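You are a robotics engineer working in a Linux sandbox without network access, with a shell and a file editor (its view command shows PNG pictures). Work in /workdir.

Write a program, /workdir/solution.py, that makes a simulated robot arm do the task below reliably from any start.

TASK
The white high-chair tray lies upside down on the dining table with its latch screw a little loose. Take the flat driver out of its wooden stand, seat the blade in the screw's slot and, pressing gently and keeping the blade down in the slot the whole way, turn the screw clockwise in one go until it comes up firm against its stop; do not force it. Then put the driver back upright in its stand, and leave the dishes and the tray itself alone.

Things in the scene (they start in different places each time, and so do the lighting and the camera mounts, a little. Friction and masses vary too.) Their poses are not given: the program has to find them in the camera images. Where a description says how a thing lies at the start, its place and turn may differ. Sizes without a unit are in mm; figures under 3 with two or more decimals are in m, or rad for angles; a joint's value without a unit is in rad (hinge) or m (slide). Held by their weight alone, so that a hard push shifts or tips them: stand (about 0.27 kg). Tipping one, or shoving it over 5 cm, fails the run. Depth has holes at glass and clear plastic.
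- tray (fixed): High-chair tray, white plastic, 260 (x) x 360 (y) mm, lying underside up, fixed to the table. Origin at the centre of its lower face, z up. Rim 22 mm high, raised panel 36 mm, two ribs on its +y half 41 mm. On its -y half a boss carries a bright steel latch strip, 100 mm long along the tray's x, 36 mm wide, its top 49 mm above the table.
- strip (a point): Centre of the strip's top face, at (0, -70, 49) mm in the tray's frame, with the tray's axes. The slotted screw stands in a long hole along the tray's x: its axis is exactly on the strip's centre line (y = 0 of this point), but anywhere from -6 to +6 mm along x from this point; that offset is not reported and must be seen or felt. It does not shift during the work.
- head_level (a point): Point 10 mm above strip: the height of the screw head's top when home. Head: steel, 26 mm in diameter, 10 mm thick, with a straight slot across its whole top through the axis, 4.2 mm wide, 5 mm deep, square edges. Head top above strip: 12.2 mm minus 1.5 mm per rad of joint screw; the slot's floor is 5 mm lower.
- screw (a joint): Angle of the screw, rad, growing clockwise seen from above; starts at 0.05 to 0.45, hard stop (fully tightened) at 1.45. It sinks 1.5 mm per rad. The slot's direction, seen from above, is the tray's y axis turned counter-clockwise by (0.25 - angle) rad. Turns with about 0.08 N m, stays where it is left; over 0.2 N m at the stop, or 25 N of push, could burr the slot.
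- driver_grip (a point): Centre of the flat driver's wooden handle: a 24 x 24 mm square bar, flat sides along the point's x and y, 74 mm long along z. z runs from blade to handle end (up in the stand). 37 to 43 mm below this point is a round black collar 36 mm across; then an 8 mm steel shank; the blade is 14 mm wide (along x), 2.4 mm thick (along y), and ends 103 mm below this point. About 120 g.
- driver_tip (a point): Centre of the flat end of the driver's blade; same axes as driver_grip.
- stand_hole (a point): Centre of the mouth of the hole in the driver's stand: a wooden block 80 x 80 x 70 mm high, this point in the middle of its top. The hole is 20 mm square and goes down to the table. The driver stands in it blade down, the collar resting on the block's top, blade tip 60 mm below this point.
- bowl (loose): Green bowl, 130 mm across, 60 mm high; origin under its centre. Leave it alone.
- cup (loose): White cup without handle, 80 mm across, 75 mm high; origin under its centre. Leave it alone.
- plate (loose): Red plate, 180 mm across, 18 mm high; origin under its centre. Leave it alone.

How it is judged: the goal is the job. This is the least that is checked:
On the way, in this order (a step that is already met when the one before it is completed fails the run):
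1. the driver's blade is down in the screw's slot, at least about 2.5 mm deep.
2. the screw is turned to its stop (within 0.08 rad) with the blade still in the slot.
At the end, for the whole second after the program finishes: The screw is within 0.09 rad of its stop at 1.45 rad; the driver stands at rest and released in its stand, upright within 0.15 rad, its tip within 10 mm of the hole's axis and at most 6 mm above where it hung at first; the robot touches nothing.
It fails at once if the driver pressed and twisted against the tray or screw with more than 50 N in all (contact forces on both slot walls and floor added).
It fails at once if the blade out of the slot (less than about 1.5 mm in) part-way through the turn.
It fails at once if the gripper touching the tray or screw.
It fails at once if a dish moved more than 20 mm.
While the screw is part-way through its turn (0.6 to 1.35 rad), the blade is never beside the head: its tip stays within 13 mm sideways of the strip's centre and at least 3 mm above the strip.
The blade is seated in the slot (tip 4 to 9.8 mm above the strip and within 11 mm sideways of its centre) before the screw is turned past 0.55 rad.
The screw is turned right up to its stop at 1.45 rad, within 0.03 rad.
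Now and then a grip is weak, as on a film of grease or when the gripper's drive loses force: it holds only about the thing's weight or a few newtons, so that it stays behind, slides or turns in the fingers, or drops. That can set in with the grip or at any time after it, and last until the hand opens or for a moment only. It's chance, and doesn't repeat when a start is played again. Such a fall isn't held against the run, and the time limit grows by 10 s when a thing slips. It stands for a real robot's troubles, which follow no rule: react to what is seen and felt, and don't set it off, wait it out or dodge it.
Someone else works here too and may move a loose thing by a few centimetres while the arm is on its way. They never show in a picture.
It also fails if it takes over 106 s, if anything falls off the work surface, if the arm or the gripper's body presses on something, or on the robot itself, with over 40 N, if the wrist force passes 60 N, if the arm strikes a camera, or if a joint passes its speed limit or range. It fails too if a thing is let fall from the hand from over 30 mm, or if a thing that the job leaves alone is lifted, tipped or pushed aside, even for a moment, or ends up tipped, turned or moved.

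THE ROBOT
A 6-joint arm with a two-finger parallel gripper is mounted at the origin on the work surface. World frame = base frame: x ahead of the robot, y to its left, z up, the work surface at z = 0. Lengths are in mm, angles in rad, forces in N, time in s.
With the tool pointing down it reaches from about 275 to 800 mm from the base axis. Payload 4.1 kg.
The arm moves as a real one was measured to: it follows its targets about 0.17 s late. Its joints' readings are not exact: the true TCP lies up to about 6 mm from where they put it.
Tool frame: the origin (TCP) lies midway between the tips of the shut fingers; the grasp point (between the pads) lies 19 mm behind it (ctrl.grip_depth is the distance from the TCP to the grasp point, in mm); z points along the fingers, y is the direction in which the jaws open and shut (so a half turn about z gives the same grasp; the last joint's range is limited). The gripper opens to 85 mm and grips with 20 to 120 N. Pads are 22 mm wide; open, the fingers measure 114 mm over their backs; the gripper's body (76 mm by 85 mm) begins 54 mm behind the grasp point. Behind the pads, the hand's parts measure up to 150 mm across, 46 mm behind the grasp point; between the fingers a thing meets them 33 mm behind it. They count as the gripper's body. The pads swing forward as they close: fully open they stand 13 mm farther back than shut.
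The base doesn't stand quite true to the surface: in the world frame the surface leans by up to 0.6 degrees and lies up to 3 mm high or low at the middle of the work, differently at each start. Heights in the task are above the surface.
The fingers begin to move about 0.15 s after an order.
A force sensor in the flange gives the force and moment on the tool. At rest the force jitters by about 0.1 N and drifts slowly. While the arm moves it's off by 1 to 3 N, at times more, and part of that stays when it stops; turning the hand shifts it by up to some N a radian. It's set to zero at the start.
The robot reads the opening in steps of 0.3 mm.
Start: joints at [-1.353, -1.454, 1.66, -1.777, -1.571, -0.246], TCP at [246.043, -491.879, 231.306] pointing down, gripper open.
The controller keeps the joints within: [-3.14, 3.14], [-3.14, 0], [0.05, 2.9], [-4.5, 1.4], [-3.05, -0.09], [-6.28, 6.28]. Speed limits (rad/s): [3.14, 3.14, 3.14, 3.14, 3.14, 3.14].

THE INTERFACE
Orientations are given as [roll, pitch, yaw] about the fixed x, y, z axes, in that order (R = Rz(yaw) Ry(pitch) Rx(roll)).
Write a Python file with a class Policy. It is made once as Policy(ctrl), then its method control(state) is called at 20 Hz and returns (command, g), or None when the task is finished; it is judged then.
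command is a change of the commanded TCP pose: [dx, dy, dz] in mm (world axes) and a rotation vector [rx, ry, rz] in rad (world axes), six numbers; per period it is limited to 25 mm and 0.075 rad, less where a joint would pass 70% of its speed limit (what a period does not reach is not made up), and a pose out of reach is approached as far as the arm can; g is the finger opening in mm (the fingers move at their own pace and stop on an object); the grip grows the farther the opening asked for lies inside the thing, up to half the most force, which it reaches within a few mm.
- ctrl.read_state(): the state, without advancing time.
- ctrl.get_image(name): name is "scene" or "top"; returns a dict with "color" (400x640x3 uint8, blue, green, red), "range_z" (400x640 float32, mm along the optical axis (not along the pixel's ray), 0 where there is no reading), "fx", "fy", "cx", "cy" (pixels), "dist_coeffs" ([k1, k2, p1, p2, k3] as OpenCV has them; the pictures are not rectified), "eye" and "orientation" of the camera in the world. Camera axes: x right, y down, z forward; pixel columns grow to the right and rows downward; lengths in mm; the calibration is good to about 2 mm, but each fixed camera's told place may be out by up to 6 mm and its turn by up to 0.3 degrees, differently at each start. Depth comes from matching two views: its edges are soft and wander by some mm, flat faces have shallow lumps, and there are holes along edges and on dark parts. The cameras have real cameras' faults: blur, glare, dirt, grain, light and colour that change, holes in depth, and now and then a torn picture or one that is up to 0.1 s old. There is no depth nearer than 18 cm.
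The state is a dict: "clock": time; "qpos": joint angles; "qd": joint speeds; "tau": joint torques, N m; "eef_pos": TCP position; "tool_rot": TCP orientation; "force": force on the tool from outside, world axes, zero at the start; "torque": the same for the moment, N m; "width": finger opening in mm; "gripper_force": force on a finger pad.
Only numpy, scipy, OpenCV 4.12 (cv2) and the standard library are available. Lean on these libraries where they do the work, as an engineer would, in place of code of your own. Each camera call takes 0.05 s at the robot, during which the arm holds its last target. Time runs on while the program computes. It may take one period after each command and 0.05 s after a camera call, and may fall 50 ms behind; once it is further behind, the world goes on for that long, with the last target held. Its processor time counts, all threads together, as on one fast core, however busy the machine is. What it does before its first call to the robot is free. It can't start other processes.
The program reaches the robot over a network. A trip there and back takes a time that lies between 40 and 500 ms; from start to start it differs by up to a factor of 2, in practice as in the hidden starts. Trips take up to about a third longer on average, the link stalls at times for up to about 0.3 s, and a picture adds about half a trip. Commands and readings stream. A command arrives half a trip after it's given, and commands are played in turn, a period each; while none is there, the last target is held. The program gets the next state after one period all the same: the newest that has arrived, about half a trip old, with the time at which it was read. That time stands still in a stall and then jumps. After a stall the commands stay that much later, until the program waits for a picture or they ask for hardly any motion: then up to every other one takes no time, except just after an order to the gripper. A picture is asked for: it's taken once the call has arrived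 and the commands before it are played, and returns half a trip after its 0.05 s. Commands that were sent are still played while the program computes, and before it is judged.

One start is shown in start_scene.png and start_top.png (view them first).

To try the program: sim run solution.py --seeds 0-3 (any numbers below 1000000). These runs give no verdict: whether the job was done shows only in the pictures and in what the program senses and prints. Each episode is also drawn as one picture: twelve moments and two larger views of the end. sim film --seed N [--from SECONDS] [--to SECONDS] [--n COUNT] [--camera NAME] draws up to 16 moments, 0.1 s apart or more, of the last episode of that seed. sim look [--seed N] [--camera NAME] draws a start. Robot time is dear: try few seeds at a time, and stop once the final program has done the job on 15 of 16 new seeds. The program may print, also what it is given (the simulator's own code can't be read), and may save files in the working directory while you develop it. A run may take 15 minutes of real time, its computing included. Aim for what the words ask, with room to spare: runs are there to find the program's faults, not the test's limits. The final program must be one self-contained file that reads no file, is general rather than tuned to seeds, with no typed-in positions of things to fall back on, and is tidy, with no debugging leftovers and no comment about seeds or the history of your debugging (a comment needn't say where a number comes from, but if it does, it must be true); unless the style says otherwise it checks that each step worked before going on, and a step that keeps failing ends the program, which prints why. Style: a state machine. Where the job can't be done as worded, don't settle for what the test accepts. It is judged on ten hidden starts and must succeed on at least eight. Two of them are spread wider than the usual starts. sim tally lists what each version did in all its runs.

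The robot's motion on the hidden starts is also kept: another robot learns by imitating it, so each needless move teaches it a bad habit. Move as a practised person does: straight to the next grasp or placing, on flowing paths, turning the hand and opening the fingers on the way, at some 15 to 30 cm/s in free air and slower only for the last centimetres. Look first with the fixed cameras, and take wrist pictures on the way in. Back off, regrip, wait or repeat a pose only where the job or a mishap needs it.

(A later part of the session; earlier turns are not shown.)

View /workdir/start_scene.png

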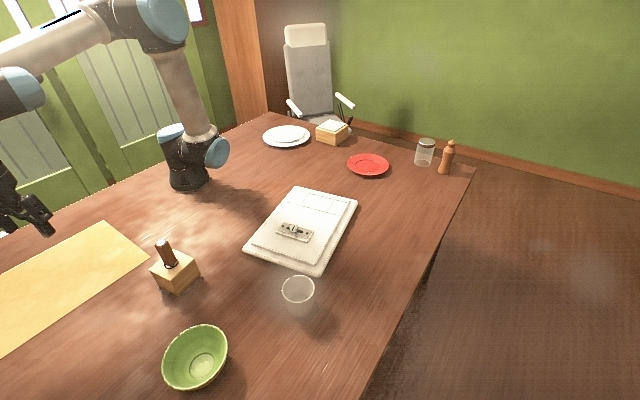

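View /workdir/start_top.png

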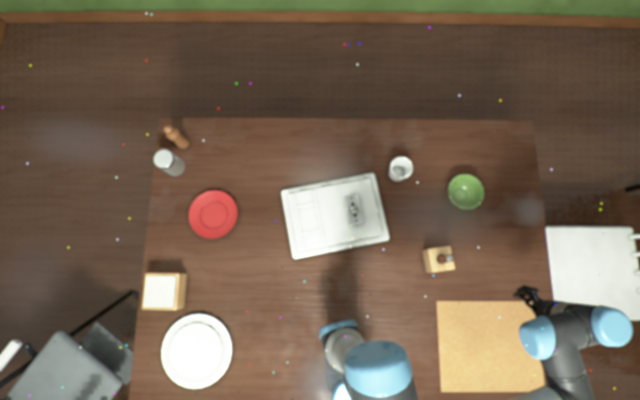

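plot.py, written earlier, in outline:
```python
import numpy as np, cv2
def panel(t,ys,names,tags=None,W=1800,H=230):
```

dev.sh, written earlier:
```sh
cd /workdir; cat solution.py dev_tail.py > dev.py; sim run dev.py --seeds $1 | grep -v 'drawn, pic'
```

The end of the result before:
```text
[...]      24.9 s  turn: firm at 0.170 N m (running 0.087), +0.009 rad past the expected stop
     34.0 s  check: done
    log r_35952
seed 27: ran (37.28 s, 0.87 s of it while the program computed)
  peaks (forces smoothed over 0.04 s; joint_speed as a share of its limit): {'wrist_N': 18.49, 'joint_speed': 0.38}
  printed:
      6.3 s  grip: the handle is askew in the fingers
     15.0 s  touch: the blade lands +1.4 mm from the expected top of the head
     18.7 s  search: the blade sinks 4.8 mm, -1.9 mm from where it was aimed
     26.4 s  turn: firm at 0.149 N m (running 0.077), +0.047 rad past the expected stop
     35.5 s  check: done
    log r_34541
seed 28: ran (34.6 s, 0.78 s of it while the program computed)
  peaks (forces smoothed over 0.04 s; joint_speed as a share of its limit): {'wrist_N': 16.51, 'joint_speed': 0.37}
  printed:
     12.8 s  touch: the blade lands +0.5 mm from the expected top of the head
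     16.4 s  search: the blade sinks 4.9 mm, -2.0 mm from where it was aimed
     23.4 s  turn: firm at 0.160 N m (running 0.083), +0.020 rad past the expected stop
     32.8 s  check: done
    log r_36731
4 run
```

```bash
cd /workdir; python3 - <<'E'
import pickle,numpy as np
from plot import *
d=pickle.load(open('data/r_35524.pkl','rb')); L=d['log']; t=np.array([l[3]['clock'] for l in L]); tags=[l[0] for l in L]; G=lambda k:np.array([l[3][k] for l in L]); p=np.array([l[1] for l in L]); F=np.array(d['loads'])
cv2.imwrite('a.png',np.vstack([panel(t,[G('force')[:,2],F[:,2]],['raw Fz','load'],tags,H=300),panel(t,F.T[:2],['fx','fy'],tags),panel(t,[np.clip(p[:,2],145,175),np.clip(G('eef_pos')[:,2],145,175)],['zc','z'],tags),panel(t,[G('gripper_force'),G('width')],['g','w'],tags,H=150),panel(t,G('tau').T[1:3],['t2','t3'],tags),panel(t,[F[:,3]],['Tz'],tags,H=150)]))
E
```

View /workdir/a.png

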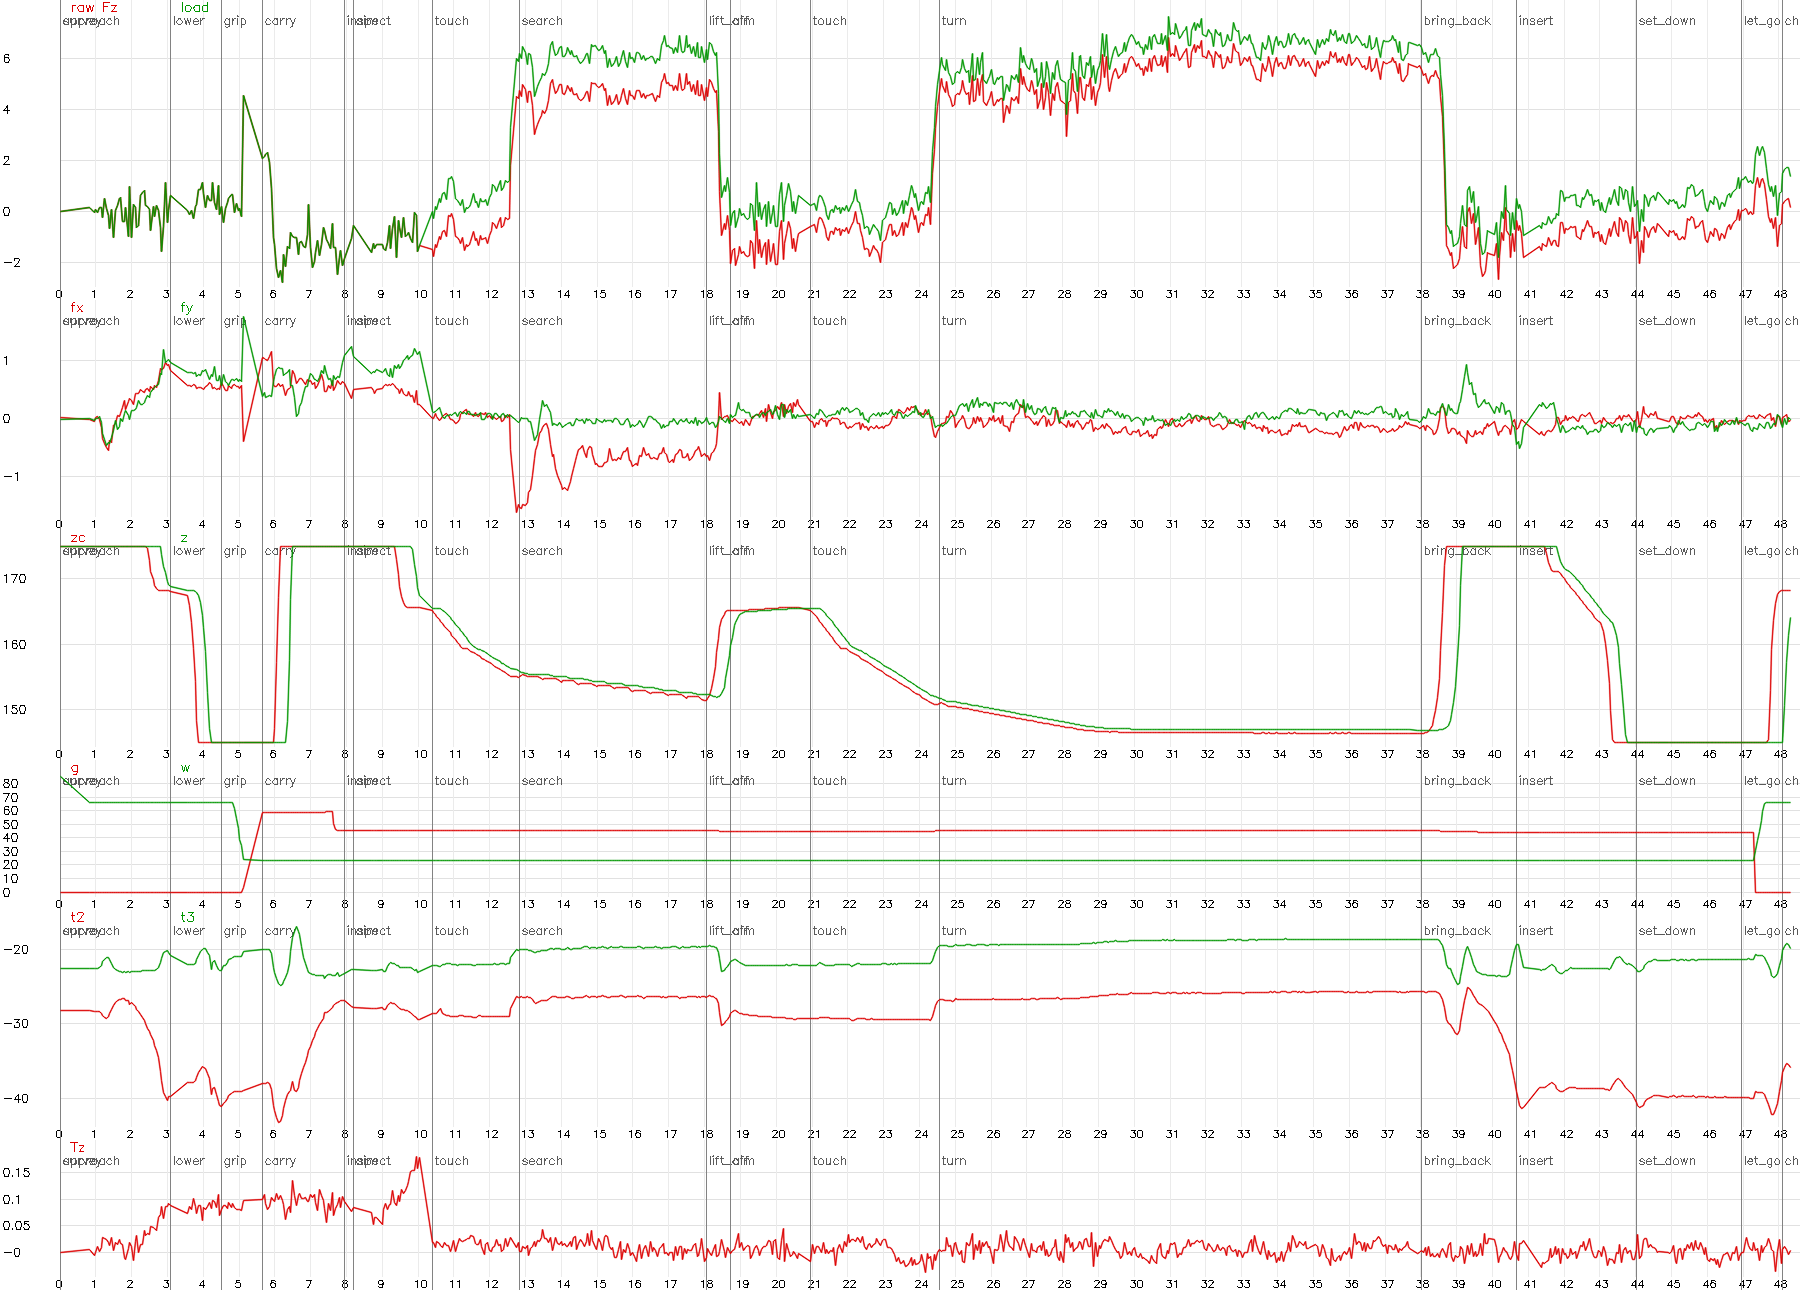

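```bash
cd /workdir && cat -n solution.py | sed -n 1,560p
```

```bash
cd /workdir && cat -n solution.py | sed -n 560,1100p
```

```bash
cd /workdir && cat dev.sh dev_tail.py fault_tail.py pl.py; sim tally | tail -30
```

```text
     1	"""Tightens the latch screw of the high-chair tray with the flat driver.
     2	
     3	The fixed cameras find the tray, the screw and the driver. The scene camera then sees the held
     4	driver next to the screw, so that camera and arm errors cancel; touch finds the slot and the stop.
     5	
     6	Lengths are in mm, angles in rad, forces in N, moments in N m. A pose on the table is (x, y, yaw);
     7	a pose of the hand, which always points down, is (x, y, z, yaw). "Seen" coordinates are the scene
     8	camera's, with z measured from the table.
     9	"""
    10	from collections import Counter, deque
    11	
    12	import cv2
    13	import numpy as np
    14	from scipy import ndimage, optimize
    15	from scipy.spatial.transform import Rotation
    16	
    17	DT = 0.05
    18	QUARTER = np.pi / 2
    19	
    20	# The part of the table that is searched.
    21	WORK_LOW, WORK_HIGH = np.array([200.0, -650.0]), np.array([900.0, 560.0])
    22	WORK_MIDDLE = np.append((WORK_LOW + WORK_HIGH) / 2, 0.0)
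    23	
    24	# Heights above the table.
    25	STRIP_TOP = 49.0
    26	HEAD_TOP = 60.8          # with the screw in the middle of its starting range
    27	STAND_TOP = 70.0
    28	TIP_IN_STAND = 10.0
    29	GRASP_HEIGHT = 107.0     # of the TCP
    30	HOVER_HEIGHT = 168.0     # of the TCP, clear of the handle's end
    31	CARRY_HEIGHT = 106.0     # of the blade's tip
    32	
    33	# The screw. Slot directions are counted from the tray's y axis.
    34	HEAD_RADIUS = 13.0
    35	HEAD_SINK = 1.8          # from the middle of the starting range to the stop
    36	SLOT_DEPTH = 5.0
    37	SLOT_RANGE = 0.2
    38	SLOT_AT_STOP = -1.2
    39	SLOT_PLAY = 0.13         # the blade turns this far from the slot's direction before it drives
    40	WIND_UP = 0.09           # the hand turns this much farther than the blade when the screw is firm
    41	PITCH = 1.5
    42	
    43	# The hand.
    44	OPEN, SHUT = 66.0, 12.0
    45	SQUARE_WIDTH = 23.4      # the opening with the handle gripped flat
    46	WEAK_GRIP = 42.0         # a sound grip presses with about 60 N
    47	LEVER = 0.265            # m from the force sensor to the blade's tip
    48	STIFFNESS = 7.5          # N/mm along z, from the commanded pose to the tip
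    49	GRIP_STIFFNESS = 20.0    # N/mm along z, from the measured pose to the tip
    50	SIDE_STIFFNESS = 5.0     # N/mm sideways, from the measured pose to the tip
    51	SIDE_YIELD = 0.3         # mm/s of giving way per N on the blade's flat
    52	TWIST_YIELD = 0.6        # rad/s of giving way per N m
    53	
    54	LARGEST_STEP = np.array([14.0, 14.0, 14.0, 0.07])    # per period; the controller drops what exceeds its limits
    55	FREE_SPEED, FREE_TURN = 270.0, 1.25
    56	NEAR_FORCE = 20.0        # the most that an unexpected touch can give while closing in
    57	TOUCH_FORCE, SLIDE_FORCE, TURN_FORCE = 10.0, 5.0, 6.0
    58	SLIDE_SPEED = 3.0
    59	TURN_RATE, CREEP_RATE = 0.35, 0.045
    60	CREEP_LEAD = 0.034       # near the stop, the most that the target may run ahead of the last reading
    61	STOP_RISE = 0.035        # rise over the running moment at which the hand stops turning
    62	FIRM_RISE = 0.05         # rise that must remain once the hand has caught up
    63	JAM_TWIST = 0.16
    64	LAST_SEARCH_TIME = 80.0
    65	# Places around the stand's hole to try after a miss, along the hand's x and y.
    66	POKES = [(0, 0), (0, 0), (6, 0), (-6, 0), (12, 0), (-12, 0), (0, 6), (0, -6)]
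    67	
    68	
    69	# ---------------------------------------------------------------- geometry
    70	
    71	def rot_z(angle):
    72	    c, s = np.cos(angle), np.sin(angle)
    73	    return np.array([[c, -s, 0.0], [s, c, 0.0], [0.0, 0.0, 1.0]])
    74	
    75	
    76	def heading(angle):
    77	    return np.array([np.cos(angle), np.sin(angle)])
    78	
    79	
    80	def nearest(angle, wanted, period):
    81	    """The angle, changed by whole periods, that lies nearest to the wanted one."""
    82	    return angle + period * np.round((wanted - angle) / period)
    83	
    84	
    85	def to_world(pose, *points):
    86	    return np.vstack(points) @ rot_z(pose[2]).T + [pose[0], pose[1], 0.0]
    87	
    88	
    89	def to_local(pose, points):
    90	    return (points - np.array([pose[0], pose[1], 0.0])) @ rot_z(pose[2])
    91	
    92	
    93	def rectangle(hx, hy, z, y=0.0):
    94	    return np.array([[hx, y - hy, z], [hx, y + hy, z], [-hx, y + hy, z], [-hx, y - hy, z]], float)
    95	
    96	
    97	def disc(radius, z, x=0.0, corners=14):
    98	    rim = heading(np.arange(corners) * 2 * np.pi / corners).T * radius * 2 / (1 + np.cos(np.pi / corners))
    99	    return np.c_[rim + [x, 0.0], np.full(corners, z)]
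   100	
   101	
   102	# ---------------------------------------------------------------- cameras
   103	
   104	class Camera:
   105	    """A fixed camera, with its pose corrected so that the table it sees lies at z = 0."""
   106	
   107	    def __init__(self, shot):
   108	        self.K = np.array([[shot["fx"], 0, shot["cx"]], [0, shot["fy"], shot["cy"]], [0, 0, 1.0]])
   109	        self.dist = np.asarray(shot["dist_coeffs"], float)
   110	        self.eye = np.asarray(shot["eye"], float)
   111	        self.R = Rotation.from_euler("xyz", shot["orientation"]).as_matrix()
   112	        h, w = shot["range_z"].shape
   113	        grid = np.mgrid[:h, :w][::-1].reshape(2, -1).T.astype(np.float32)
   114	        flat = cv2.undistortPoints(grid[:, None], self.K, self.dist).reshape(h, w, 2)
   115	        self.rays = np.dstack([flat, np.ones((h, w))])
   116	
   117	        pts = self.points(shot)[::5]
   118	        A = np.c_[pts[:, :2] - WORK_MIDDLE[:2], np.ones(len(pts))]
   119	        on_table = np.abs(pts[:, 2]) < 18
   120	        for band in (8, 5, 4, 4):
   121	            self.plane = np.linalg.lstsq(A[on_table], pts[on_table, 2], rcond=None)[0]
   122	            on_table = np.abs(A @ self.plane - pts[:, 2]) < band
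   123	        level = Rotation.from_rotvec([-self.plane[1], self.plane[0], 0.0]).as_matrix()
   124	        self.eye = level @ (self.eye - WORK_MIDDLE - [0, 0, self.plane[2]]) + WORK_MIDDLE
   125	        self.R = level @ self.R
   126	
   127	    def points(self, shot):
   128	        z = shot["range_z"]
   129	        pts = self.eye + (self.rays[z > 0] * z[z > 0, None]) @ self.R.T
   130	        return pts[((pts[:, :2] > WORK_LOW) & (pts[:, :2] < WORK_HIGH)).all(1)]
   131	
   132	    def project(self, pts):
   133	        c = (pts - self.eye) @ self.R
   134	        n = c[..., :2] / c[..., 2:]
   135	        r2 = (n ** 2).sum(-1, keepdims=True)
   136	        n = n * (1 + r2 * (self.dist[0] + r2 * (self.dist[1] + r2 * self.dist[4])))
   137	        return n * self.K.diagonal()[:2] + self.K[:2, 2]
   138	
   139	    def sight_ratio(self, shot, point):
   140	        """The measured depth over the depth of a point, along its line of sight; None at a hole."""
   141	        u, v = self.project(point).round().astype(int)
   142	        expected = (point - self.eye) @ self.R[:, 2]
   143	        depths = shot["range_z"][v - 1:v + 2, u - 2:u + 3]
   144	        depths = depths[np.abs(depths - expected) < 70]
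   145	        return np.median(depths) / expected if len(depths) > 4 else None
   146	
   147	    def bearing(self, xy):
   148	        """The direction from a place on the table towards the camera."""
   149	        return np.arctan2(self.eye[1] - xy[1], self.eye[0] - xy[0])
   150	
   151	
   152	class Patch:
   153	    """A part of a picture, to be explained by convex shapes painted over one another.
   154	
   155	    A layer is a tuple: the share of each pixel that it covers, then any shadings it may have.
   156	    """
   157	
   158	    COMPASS = heading(np.arange(8) * np.pi / 4).T
   159	
   160	    def __init__(self, cam, color, extent, blur=0.7, shrink=0.0):
   161	        self.cam, self.blur, self.shrink = cam, blur, shrink
   162	        mask = np.zeros(color.shape[:2], np.uint8)
   163	        cv2.fillConvexPoly(mask, cv2.convexHull(cam.project(extent).round().astype(np.int32)), 1)
   164	        self.where = np.nonzero(mask)
   165	        self.uv = np.array(self.where[::-1], float)
   166	        self.values = self.read(color)
   167	        self.ramps = list((self.uv - self.uv.mean(1, keepdims=True)) / 20)
   168	
   169	    def read(self, color):
   170	        return cv2.GaussianBlur(color, (0, 0), 0.6)[self.where].astype(float)
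   171	
   172	    def cover(self, pts):
   173	        uv = self.cam.project(pts)
   174	        hull = uv[cv2.convexHull(uv.astype(np.float32), returnPoints=False).ravel()]
   175	        normals = (np.roll(hull, -1, 0) - hull)[:, ::-1] * [1, -1]
   176	        normals = np.r_[normals / (np.linalg.norm(normals, axis=1, keepdims=True) + 1e-9), self.COMPASS]
   177	        outside = (normals @ self.uv - (normals @ hull.T).max(1, keepdims=True)).max(0)
   178	        return 0.5 - 0.5 * np.tanh((outside + self.shrink) / self.blur)
   179	
   180	    def solid(self, pose, *points):
   181	        return (self.cover(to_world(pose, *points)),)
   182	
   183	    def block(self, pose, hx, hy, bottom, top):
   184	        """The layer of an upright block, with a shading for each further face that the camera sees."""
   185	        low, high = to_world(pose, rectangle(hx, hy, bottom)), to_world(pose, rectangle(hx, hy, top))
   186	        faces = [self.cover(high)]
   187	        for i in range(4):
   188	            along, sight = high[i] - high[i - 1], self.cam.eye - high[i]
   189	            if along[1] * sight[0] > along[0] * sight[1]:
   190	                faces.append(self.cover(np.r_[low[[i - 1, i]], high[[i - 1, i]]]))
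   191	        return (self.cover(np.r_[low, high]), *(np.array(faces[1:]) / (sum(faces) + 1e-6)))
   192	
   193	    def misfit(self, layers):
   194	        """Paints the layers in the colours that suit best, and returns the error of each pixel."""
   195	        free, columns = np.ones(len(self.values)), []
   196	        for cover, *shadings in reversed(layers):
   197	            shown = free * cover
   198	            columns += [shown] + [shown * shading for shading in shadings]
   199	            free = free - shown
   200	        A = np.array(columns).T
   201	        colours = np.linalg.solve(A.T @ A + 1e-3 * np.eye(A.shape[1]), A.T @ self.values)
   202	        return np.minimum(A @ colours, 255) - self.values
   203	
   204	    def fit(self, paint, starts, scale, reach):
   205	        """Fits the parameters of paint() within reach of each start; returns the best, and its cost."""
   206	        tolerance = max(3.0, 0.25 * self.values.std(0).mean())
   207	        scale, limit = np.asarray(scale, float), np.divide(reach, scale)
   208	        results = []
   209	        for start in starts:
   210	            fit = optimize.least_squares(
   211	                lambda d: self.misfit(paint(start + (d - 50) * scale)).ravel() / tolerance,
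   212	                np.full(len(scale), 50.0), bounds=(50 - limit, 50 + limit),
   213	                loss="soft_l1", diff_step=1e-3, ftol=1e-3, xtol=1e-4, max_nfev=12)
   214	            results.append((start + (fit.x - 50) * scale, fit.cost))
   215	        return min(results, key=lambda result: result[1])
   216	
   217	
   218	def occupancy(pts, low, high, cell):
   219	    """A plan view of where there are points between two heights."""
   220	    ij = ((pts[(pts[:, 2] > low) & (pts[:, 2] < high), :2] - WORK_LOW) / cell).astype(int)
   221	    grid = np.zeros(((WORK_HIGH - WORK_LOW) / cell).astype(int)[::-1] + 1, np.uint8)
   222	    grid[ij[:, 1], ij[:, 0]] = 1
   223	    return cv2.morphologyEx(grid, cv2.MORPH_CLOSE, np.ones((2, 2), np.uint8))
   224	
   225	
   226	def round_kernel(size):
   227	    return cv2.getStructuringElement(cv2.MORPH_ELLIPSE, (size, size))
   228	
   229	
   230	# ---------------------------------------------------------------- the tray and the screw
   231	
   232	def find_tray(pts):
   233	    """The tray's rough pose from the depth of its raised panel, or None."""
   234	    cell = 5.0
   235	    grid = ndimage.binary_fill_holes(occupancy(pts, 26, 66, cell)).astype(np.uint8)
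   236	    grid = cv2.morphologyEx(grid, cv2.MORPH_OPEN, round_kernel(31))
   237	    for contour in cv2.findContours(grid, cv2.RETR_EXTERNAL, cv2.CHAIN_APPROX_SIMPLE)[0]:
   238	        centre, size, degrees = cv2.minAreaRect(contour)
   239	        if np.abs(np.sort(size) * cell - [228, 328]).max() > 35:
   240	            continue
   241	        x, y = WORK_LOW + np.array(centre) * cell
   242	        yaw = np.radians(degrees) + (QUARTER if size[0] > size[1] else 0.0)
   243	
   244	        def boss_height(pose):
   245	            p = to_local(pose, pts)
   246	            return np.median(p[(np.abs(p[:, 0]) < 45) & (np.abs(p[:, 1] + 70) < 18), 2])
   247	
   248	        return max((np.array([x, y, yaw]), np.array([x, y, yaw - np.pi])), key=boss_height)
   249	    return None
   250	
   251	
   252	def refine_tray(cam, color, pose):
   253	    """Fits the tray's outline to the picture's edges. Returns the pose and the share that fits."""
   254	    corners = rectangle(130, 180, 22)
   255	    sides = np.roll(corners, -1, 0) - corners
   256	    pts = (corners[:, None] + np.linspace(0.12, 0.88, 24)[:, None] * sides[:, None]).reshape(-1, 3)
   257	    normals = np.cross(sides / np.linalg.norm(sides, axis=1, keepdims=True), [0, 0, 1.0]).repeat(24, 0)
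   258	    pts[((to_local(pose, cam.eye) - pts) * normals).sum(1) > 0, 2] = 4.0    # near sides show their foot
   259	    whiteness, steps = color.min(2).astype(np.float32), np.arange(-22, 22.1, 0.5)
   260	    for _ in range(2):
   261	        lines = pts[:, None] + steps[:, None] * normals[:, None]
   262	        uv = cam.project(to_world(pose, lines.reshape(-1, 3)))
   263	        profiles = ndimage.map_coordinates(whiteness, uv.T[::-1], order=1, mode="nearest")
   264	        slopes = ndimage.gaussian_filter1d(profiles.reshape(len(pts), -1), 4, order=1, mode="nearest")
   265	        edges = to_world(pose, pts + normals * steps[slopes.argmin(1), None])
   266	        fit = optimize.least_squares(lambda v: ((to_local(v, edges) - pts) * normals).sum(1) - v[3],
   267	                                     np.append(pose, 0.0), loss="cauchy", x_scale=[1, 1, 0.01, 1])
   268	        pose = fit.x[:3]
   269	    return pose, np.mean(np.abs(fit.fun) < 2.0)
   270	
   271	
   272	def find_screw(cam, color, tray):
   273	    """The place of the screw's axis, and the direction of its slot."""
   274	    strip = np.append(to_world(tray, [0, -70, 0])[0, :2], tray[2])
   275	    patch = Patch(cam, color, to_world(strip, rectangle(66, 34, 36), rectangle(60, 26, 55)), blur=0.5)
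   276	
   277	    def poses(v):
   278	        x, y, offset, slot = v
   279	        centre, head = to_world(strip, [x, y, 0], [x + offset, y, 0])[:, :2]
   280	        return np.append(centre, strip[2]), np.append(head, strip[2] + slot)
   281	
   282	    def paint(v):
   283	        centre, head = poses(v)
   284	        rivets = sum(patch.solid(centre, disc(3.5, STRIP_TOP, x, 6))[0] for x in (-42, 42))
   285	        return [(1.0, *patch.ramps),
   286	                patch.block(centre, 55, 25, 36, 44),
   287	                patch.solid(centre, rectangle(50, 18, STRIP_TOP)),
   288	                (rivets,),
   289	                patch.solid(centre, disc(5, STRIP_TOP, -21, 8), disc(5, STRIP_TOP, 21, 8)),
   290	                patch.solid(head, disc(HEAD_RADIUS, STRIP_TOP + 1), disc(HEAD_RADIUS, HEAD_TOP)),
   291	                patch.solid(head, disc(HEAD_RADIUS, HEAD_TOP)),
   292	                patch.solid(head, rectangle(2.1, 12.8, HEAD_TOP))]
   293	
   294	    starts = [np.array([0.0, 0.0, offset, 0.0]) for offset in (-4, 0, 4)]
   295	    v, _ = patch.fit(paint, starts, [1, 1, 1, 0.1], [7, 7, 3.5, SLOT_RANGE])
   296	    return poses(v)[1][:2], v[3]
   297	
   298	
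   299	# ---------------------------------------------------------------- the stand and the driver
   300	
   301	def find_stand(pts):
   302	    """The stand's rough place from depth: a flat top of its height with nothing as high around it."""
   303	    cell = 4.0
   304	    kernel = 2.0 * np.pad(round_kernel(21), 2) - 1.0
   305	    kernel = np.pad(kernel, 4, constant_values=-0.5) * round_kernel(33)
   306	    score = cv2.filter2D(occupancy(pts, STAND_TOP - 7, STAND_TOP + 8, cell).astype(np.float32), -1, kernel)
   307	    return WORK_LOW + np.array(cv2.minMaxLoc(score)[3]) * cell
   308	
   309	
   310	def fit_stand(pts, xy):
   311	    """Fits the block to the depth points near xy. Returns its pose, or None if it is not there."""
   312	    near = pts[(np.linalg.norm(pts[:, :2] - xy, axis=1) < 66) & (pts[:, 2] > 12) & (pts[:, 2] < 78)]
   313	    if len(near) < 150:
   314	        return None
   315	
   316	    def distances(pose):
   317	        q = np.abs(to_local(pose, near)) - [40, 40, STAND_TOP]
   318	        return np.linalg.norm(np.maximum(q, 0), axis=1) + np.minimum(q.max(1), 0)
   319	
   320	    fit = min((optimize.least_squares(distances, np.append(xy, yaw), loss="cauchy", f_scale=2.0,
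   321	                                      x_scale=[1, 1, 0.03], ftol=1e-4) for yaw in (-0.5, 0.0, 0.5)),
   322	              key=lambda f: f.cost)
   323	    return fit.x if np.mean(np.abs(fit.fun) < 4) > 0.6 else None
   324	
   325	
   326	def stand_layers(patch, stand):
   327	    return [(1.0, *patch.ramps), patch.block(stand, 40, 40, 0, STAND_TOP) + tuple(patch.ramps)]
   328	
   329	
   330	def standing_driver_layers(patch, driver):
   331	    return [patch.solid(driver, disc(18, STAND_TOP), disc(18, 76)),
   332	            patch.solid(driver, disc(18, 76)),
   333	            patch.block(driver, 12, 12, 76, 150),
   334	            patch.solid(driver, disc(10.5, 151))]
   335	
   336	
   337	def held_driver_layers(patch, tip, yaw, blade_yaw, finger_height):
   338	    """The blade with its tip at (x, y, z), the shank, and one dark shape for the collar, handle and fingertips."""
   339	    x, y, z = tip
   340	    pose = (x, y, yaw)
   341	    (collar,) = patch.solid(pose, disc(18, z + 60), disc(18, z + 66))
   342	    (shiny_top,) = patch.solid(pose, disc(18, z + 66))
   343	    (handle,) = patch.solid(pose, rectangle(12, 12, z + 66), rectangle(12, 12, z + 140))
   344	    fingers = [patch.solid(pose, rectangle(11, 4, finger_height, 16 * side),
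   345	                           rectangle(11, 7, finger_height + 37, 19 * side))[0] for side in (-1, 1)]
   346	    return [patch.solid((x, y, blade_yaw), rectangle(7, 1.2, z), rectangle(7, 1.2, z + 13)),
   347	            patch.solid(pose, disc(4, z + 13, corners=8), disc(4, z + 60, corners=8)),
   348	            (np.max([collar, handle, *fingers], axis=0), shiny_top * (1 - handle))]
   349	
   350	
   351	def driver_in_stand(pts, stand):
   352	    pts = to_local(stand, pts)
   353	    return np.sum((np.linalg.norm(pts[:, :2], axis=1) < 26) & (pts[:, 2] > 95) & (pts[:, 2] < 150)) > 20
   354	
   355	
   356	def refine_stand(cam, color, stand, contents, blur=0.7):
   357	    """Fits the block to the colour picture; contents(patch, pose) paints what is in or over it."""
   358	    patch = Patch(cam, color, to_world(stand, rectangle(52, 52, 0), rectangle(52, 52, 72)), blur)
   359	    return patch.fit(lambda pose: stand_layers(patch, pose) + contents(patch, pose),
   360	                     [stand], [1, 1, 0.03], [12, 12, 0.3])[0]
   361	
   362	
   363	def fit_standing_driver(cam, color, stand):
   364	    """The pose of the driver's handle in the stand; its yaw is known but for quarter turns."""
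   365	    patch = Patch(cam, color, to_world(stand, disc(27, 68), disc(27, 158)), shrink=0.33)
   366	    behind = stand_layers(patch, stand)
   367	    starts = [stand + [0, 0, turn] for turn in (-0.52, 0.0, 0.52)]
   368	    return patch.fit(lambda pose: behind + standing_driver_layers(patch, pose), starts, [1, 1, 0.1], [8, 8, 0.5])[0]
   369	
   370	
   371	# ---------------------------------------------------------------- the wrist's force sensor
   372	
   373	class Wrist:
   374	    """The load on the tool, less the sensor's offset, which turns with the hand and is learnt in free air."""
   375	
   376	    def __init__(self):
   377	        self.samples = []
   378	        self.model = np.zeros((3, 4))
   379	
   380	    @staticmethod
   381	    def basis(yaw):
   382	        return np.array([np.cos(yaw), np.sin(yaw), np.ones_like(yaw)]).T
   383	
   384	    @staticmethod
   385	    def raw(state):
   386	        """Sideways force at the tip (from the moments, which are far cleaner), force along z, twist."""
   387	        moment = state["torque"]
   388	        return np.array([-moment[1] / LEVER, moment[0] / LEVER, state["force"][2], moment[2]])
   389	
   390	    def learn(self, state):
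   391	        self.samples.append(np.append(state["tool_rot"][2], self.raw(state)))
   392	
   393	    def tare(self, states):
   394	        """Fits the offset, and zeroes the forces on the given readings."""
   395	        data = np.array(self.samples)
   396	        A = self.basis(data[:, 0])
   397	        self.model = np.linalg.solve(A.T @ A + np.diag([0.1, 0.1, 0.0]), A.T @ data[:, 1:])
   398	        self.model[:2, 2] = 0.0
   399	        self.model[2, :3] += np.mean([self.load(state)[:3] for state in states], axis=0)
   400	
   401	    def load(self, state):
   402	        return self.raw(state) - self.basis(state["tool_rot"][2]) @ self.model
   403	
   404	
   405	# ---------------------------------------------------------------- the state machine
   406	
   407	class GiveUp(Exception):
   408	    """A step keeps failing."""
   409	
   410	
   411	class DriverLost(Exception):
   412	    """The fingers have closed on nothing."""
   413	
   414	
   415	class Slipped(Exception):
   416	    """The grip has gone weak, or the driver has moved in it."""
   417	
   418	
   419	class Policy:
   420	    """Each state is a generator that yields once per period and returns the next state.
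   421	
   422	    survey > approach > lower > grip > carry > inspect > aim > touch > (search) > turn
   423	           > bring_back > insert > set_down > let_go > check
   424	    After a slip the driver is put back and taken anew, or, during the turn, regripped in the slot.
   425	    """
   426	
   427	    def __init__(self, ctrl):
   428	        self.ctrl = ctrl
   429	        self.state = ctrl.read_state()
   430	        self.recent = deque([self.state], maxlen=5)
   431	        self.pose = np.append(self.state["eef_pos"], self.state["tool_rot"][2])    # the hand's target
   432	        self.sent = self.pose.copy()
   433	        self.opening = OPEN
   434	        self.wrist = Wrist()
   435	        self.tries = Counter()
   436	        self.failure = None
   437	        self.step_name = None
   438	
   439	        self.scene = self.plane = self.backdrop = None
   440	        self.pictures = []
   441	        self.tray = self.screw = self.slot = self.stand = self.driver = None
   442	        self.stand_offset = None     # seen place less the arm's, by comparing the two cameras
   443	        self.camera_offset = None    # seen place less the arm's, by seeing the held driver
   444	        self.home_yaw = self.home_offset = None    # the hand's yaw and the seen tip less the TCP, at the grasp
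   445	        self.sightings = []
   446	
   447	        self.holding = self.tightened = False
   448	        self.weak = False            # the present grip has failed
   449	        self.shifted = False         # the driver may have moved in the hand since it left the stand
   450	        self.grip_width = self.last_regrip = None
   451	        self.reach = None            # from the TCP down to the blade's tip
   452	        self.grip_offset = 0.0       # from the TCP to the driver's axis, along the hand's x
   453	        self.blade_turn = 0.0        # from the hand's x to the blade: 0 or a quarter turn
   454	        self.blade_is_clear = False
   455	        self.square_yaw = None       # the hand's yaw that lays the blade along the tray's y
   456	        self.head_level = None       # the TCP's height with the tip on the screw's head
   457	        self.misses = 0
   458	        self.machine = self.run()
   459	
   460	    def control(self, state):
   461	        self.state = state
   462	        self.recent.append(state)
   463	        try:
   464	            next(self.machine)
   465	        except StopIteration:
   466	            return None
   467	        step = np.clip(self.pose - self.sent, -LARGEST_STEP, LARGEST_STEP)
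   468	        self.sent += step
   469	        dx, dy, dz, turn = step
   470	        return [dx, dy, dz, 0.0, 0.0, turn], self.opening
   471	
   472	    def run(self):
   473	        step = self.survey
   474	        while step is not None:
   475	            self.step_name = step.__name__
   476	            try:
   477	                step = yield from step()
   478	            except DriverLost:
   479	                step = self.recover
   480	            except Slipped as why:
   481	                self.report(why)
   482	                self.weak = self.shifted = True
   483	                step = self.after_slip(step)
   484	            except GiveUp as why:
   485	                self.report(f"giving up: {why}")
   486	                can_put_back = self.holding and not self.failure and step not in (self.insert, self.set_down)
   487	                step = self.bring_back if can_put_back else None
   488	                self.failure = self.failure or why
   489	        self.report(f"FAILED: {self.failure}" if self.failure else "done")
   490	
   491	    def after_slip(self, step):
   492	        if step == self.turn:
   493	            return self.regrip_in_slot
   494	        tip = self.expected_tip()
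   495	        if np.linalg.norm(tip[:2] - self.stand[:2]) < 15 and tip[2] < STAND_TOP - 2:
   496	            return self.set_down
   497	        return self.insert if step == self.insert else self.bring_back
   498	
   499	    def report(self, text):
   500	        print(f"{self.state['clock']:5.1f} s  {self.step_name}: {text}")
   501	
   502	    def retry(self, why, limit):
   503	        self.tries[why] += 1
   504	        if self.tries[why] > limit:
   505	            raise GiveUp(why)
   506	        self.report(why)
   507	
   508	    # ---- what is felt
   509	
   510	    @property
   511	    def measured(self):
   512	        return np.append(self.state["eef_pos"], nearest(self.state["tool_rot"][2], self.pose[3], 2 * np.pi))
   513	
   514	    @property
   515	    def load(self):
   516	        """The force at the tip along x, y and z, and the moment about the driver's axis."""
   517	        fx, fy, fz, twist = self.wrist.load(self.state)
   518	        x, y = self.grip_offset / 1000 * heading(self.pose[3])
   519	        return np.array([fx, fy, fz, twist - (x * fy - y * fx)])
   520	
   521	    @property
   522	    def surface(self):
   523	        """The TCP's height at which the tip would just touch what it presses on now."""
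   524	        return self.measured[2] + max(self.load[2], 0.0) / GRIP_STIFFNESS
   525	
   526	    @property
   527	    def skew(self):
   528	        """How far the handle is turned between the pads, one way or the other, going by the opening."""
   529	        excess = self.state["width"] - SQUARE_WIDTH
   530	        return 0.0 if excess < 0.15 else 0.02 + excess / 17.0
   531	
   532	    @property
   533	    def grip_fails(self):
   534	        return all(state["gripper_force"] < WEAK_GRIP or state["width"] > self.grip_width + 1.0
   535	                   for state in list(self.recent)[-3:])
   536	
   537	    # ---- what is seen
   538	
   539	    def table(self, xy):
   540	        return self.plane @ np.append(xy - WORK_MIDDLE[:2], 1.0)
   541	
   542	    def hand_over(self, xy, tip_height, yaw):
   543	        """The hand's pose that puts the driver's tip at a height over a seen place."""
   544	        hand = xy - self.camera_offset - self.grip_offset * heading(yaw)
   545	        return np.array([*hand, self.table(xy) + tip_height + self.reach, yaw])
   546	
   547	    def expected_tip(self):
   548	        xy = self.pose[:2] + self.camera_offset + self.grip_offset * heading(self.pose[3])
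   549	        return np.append(xy, self.pose[2] - self.reach - self.table(xy))
   550	
   551	    def held_layers(self, patch, tip, blade_turn):
   552	        fingers = self.pose[2] - self.table(self.pose[:2]) + 1.0
   553	        return held_driver_layers(patch, tip, self.pose[3], self.pose[3] + blade_turn, fingers)
   554	
   555	    def backdrop_layers(self, patch):
   556	        return [(1.0, *patch.ramps, *patch.read(self.backdrop).T / 100)]
   557	
   558	    def empty_stand_layers(self, patch):
   559	        return stand_layers(patch, self.stand) + [patch.solid(self.stand, rectangle(10, 10, STAND_TOP))]
   560
```

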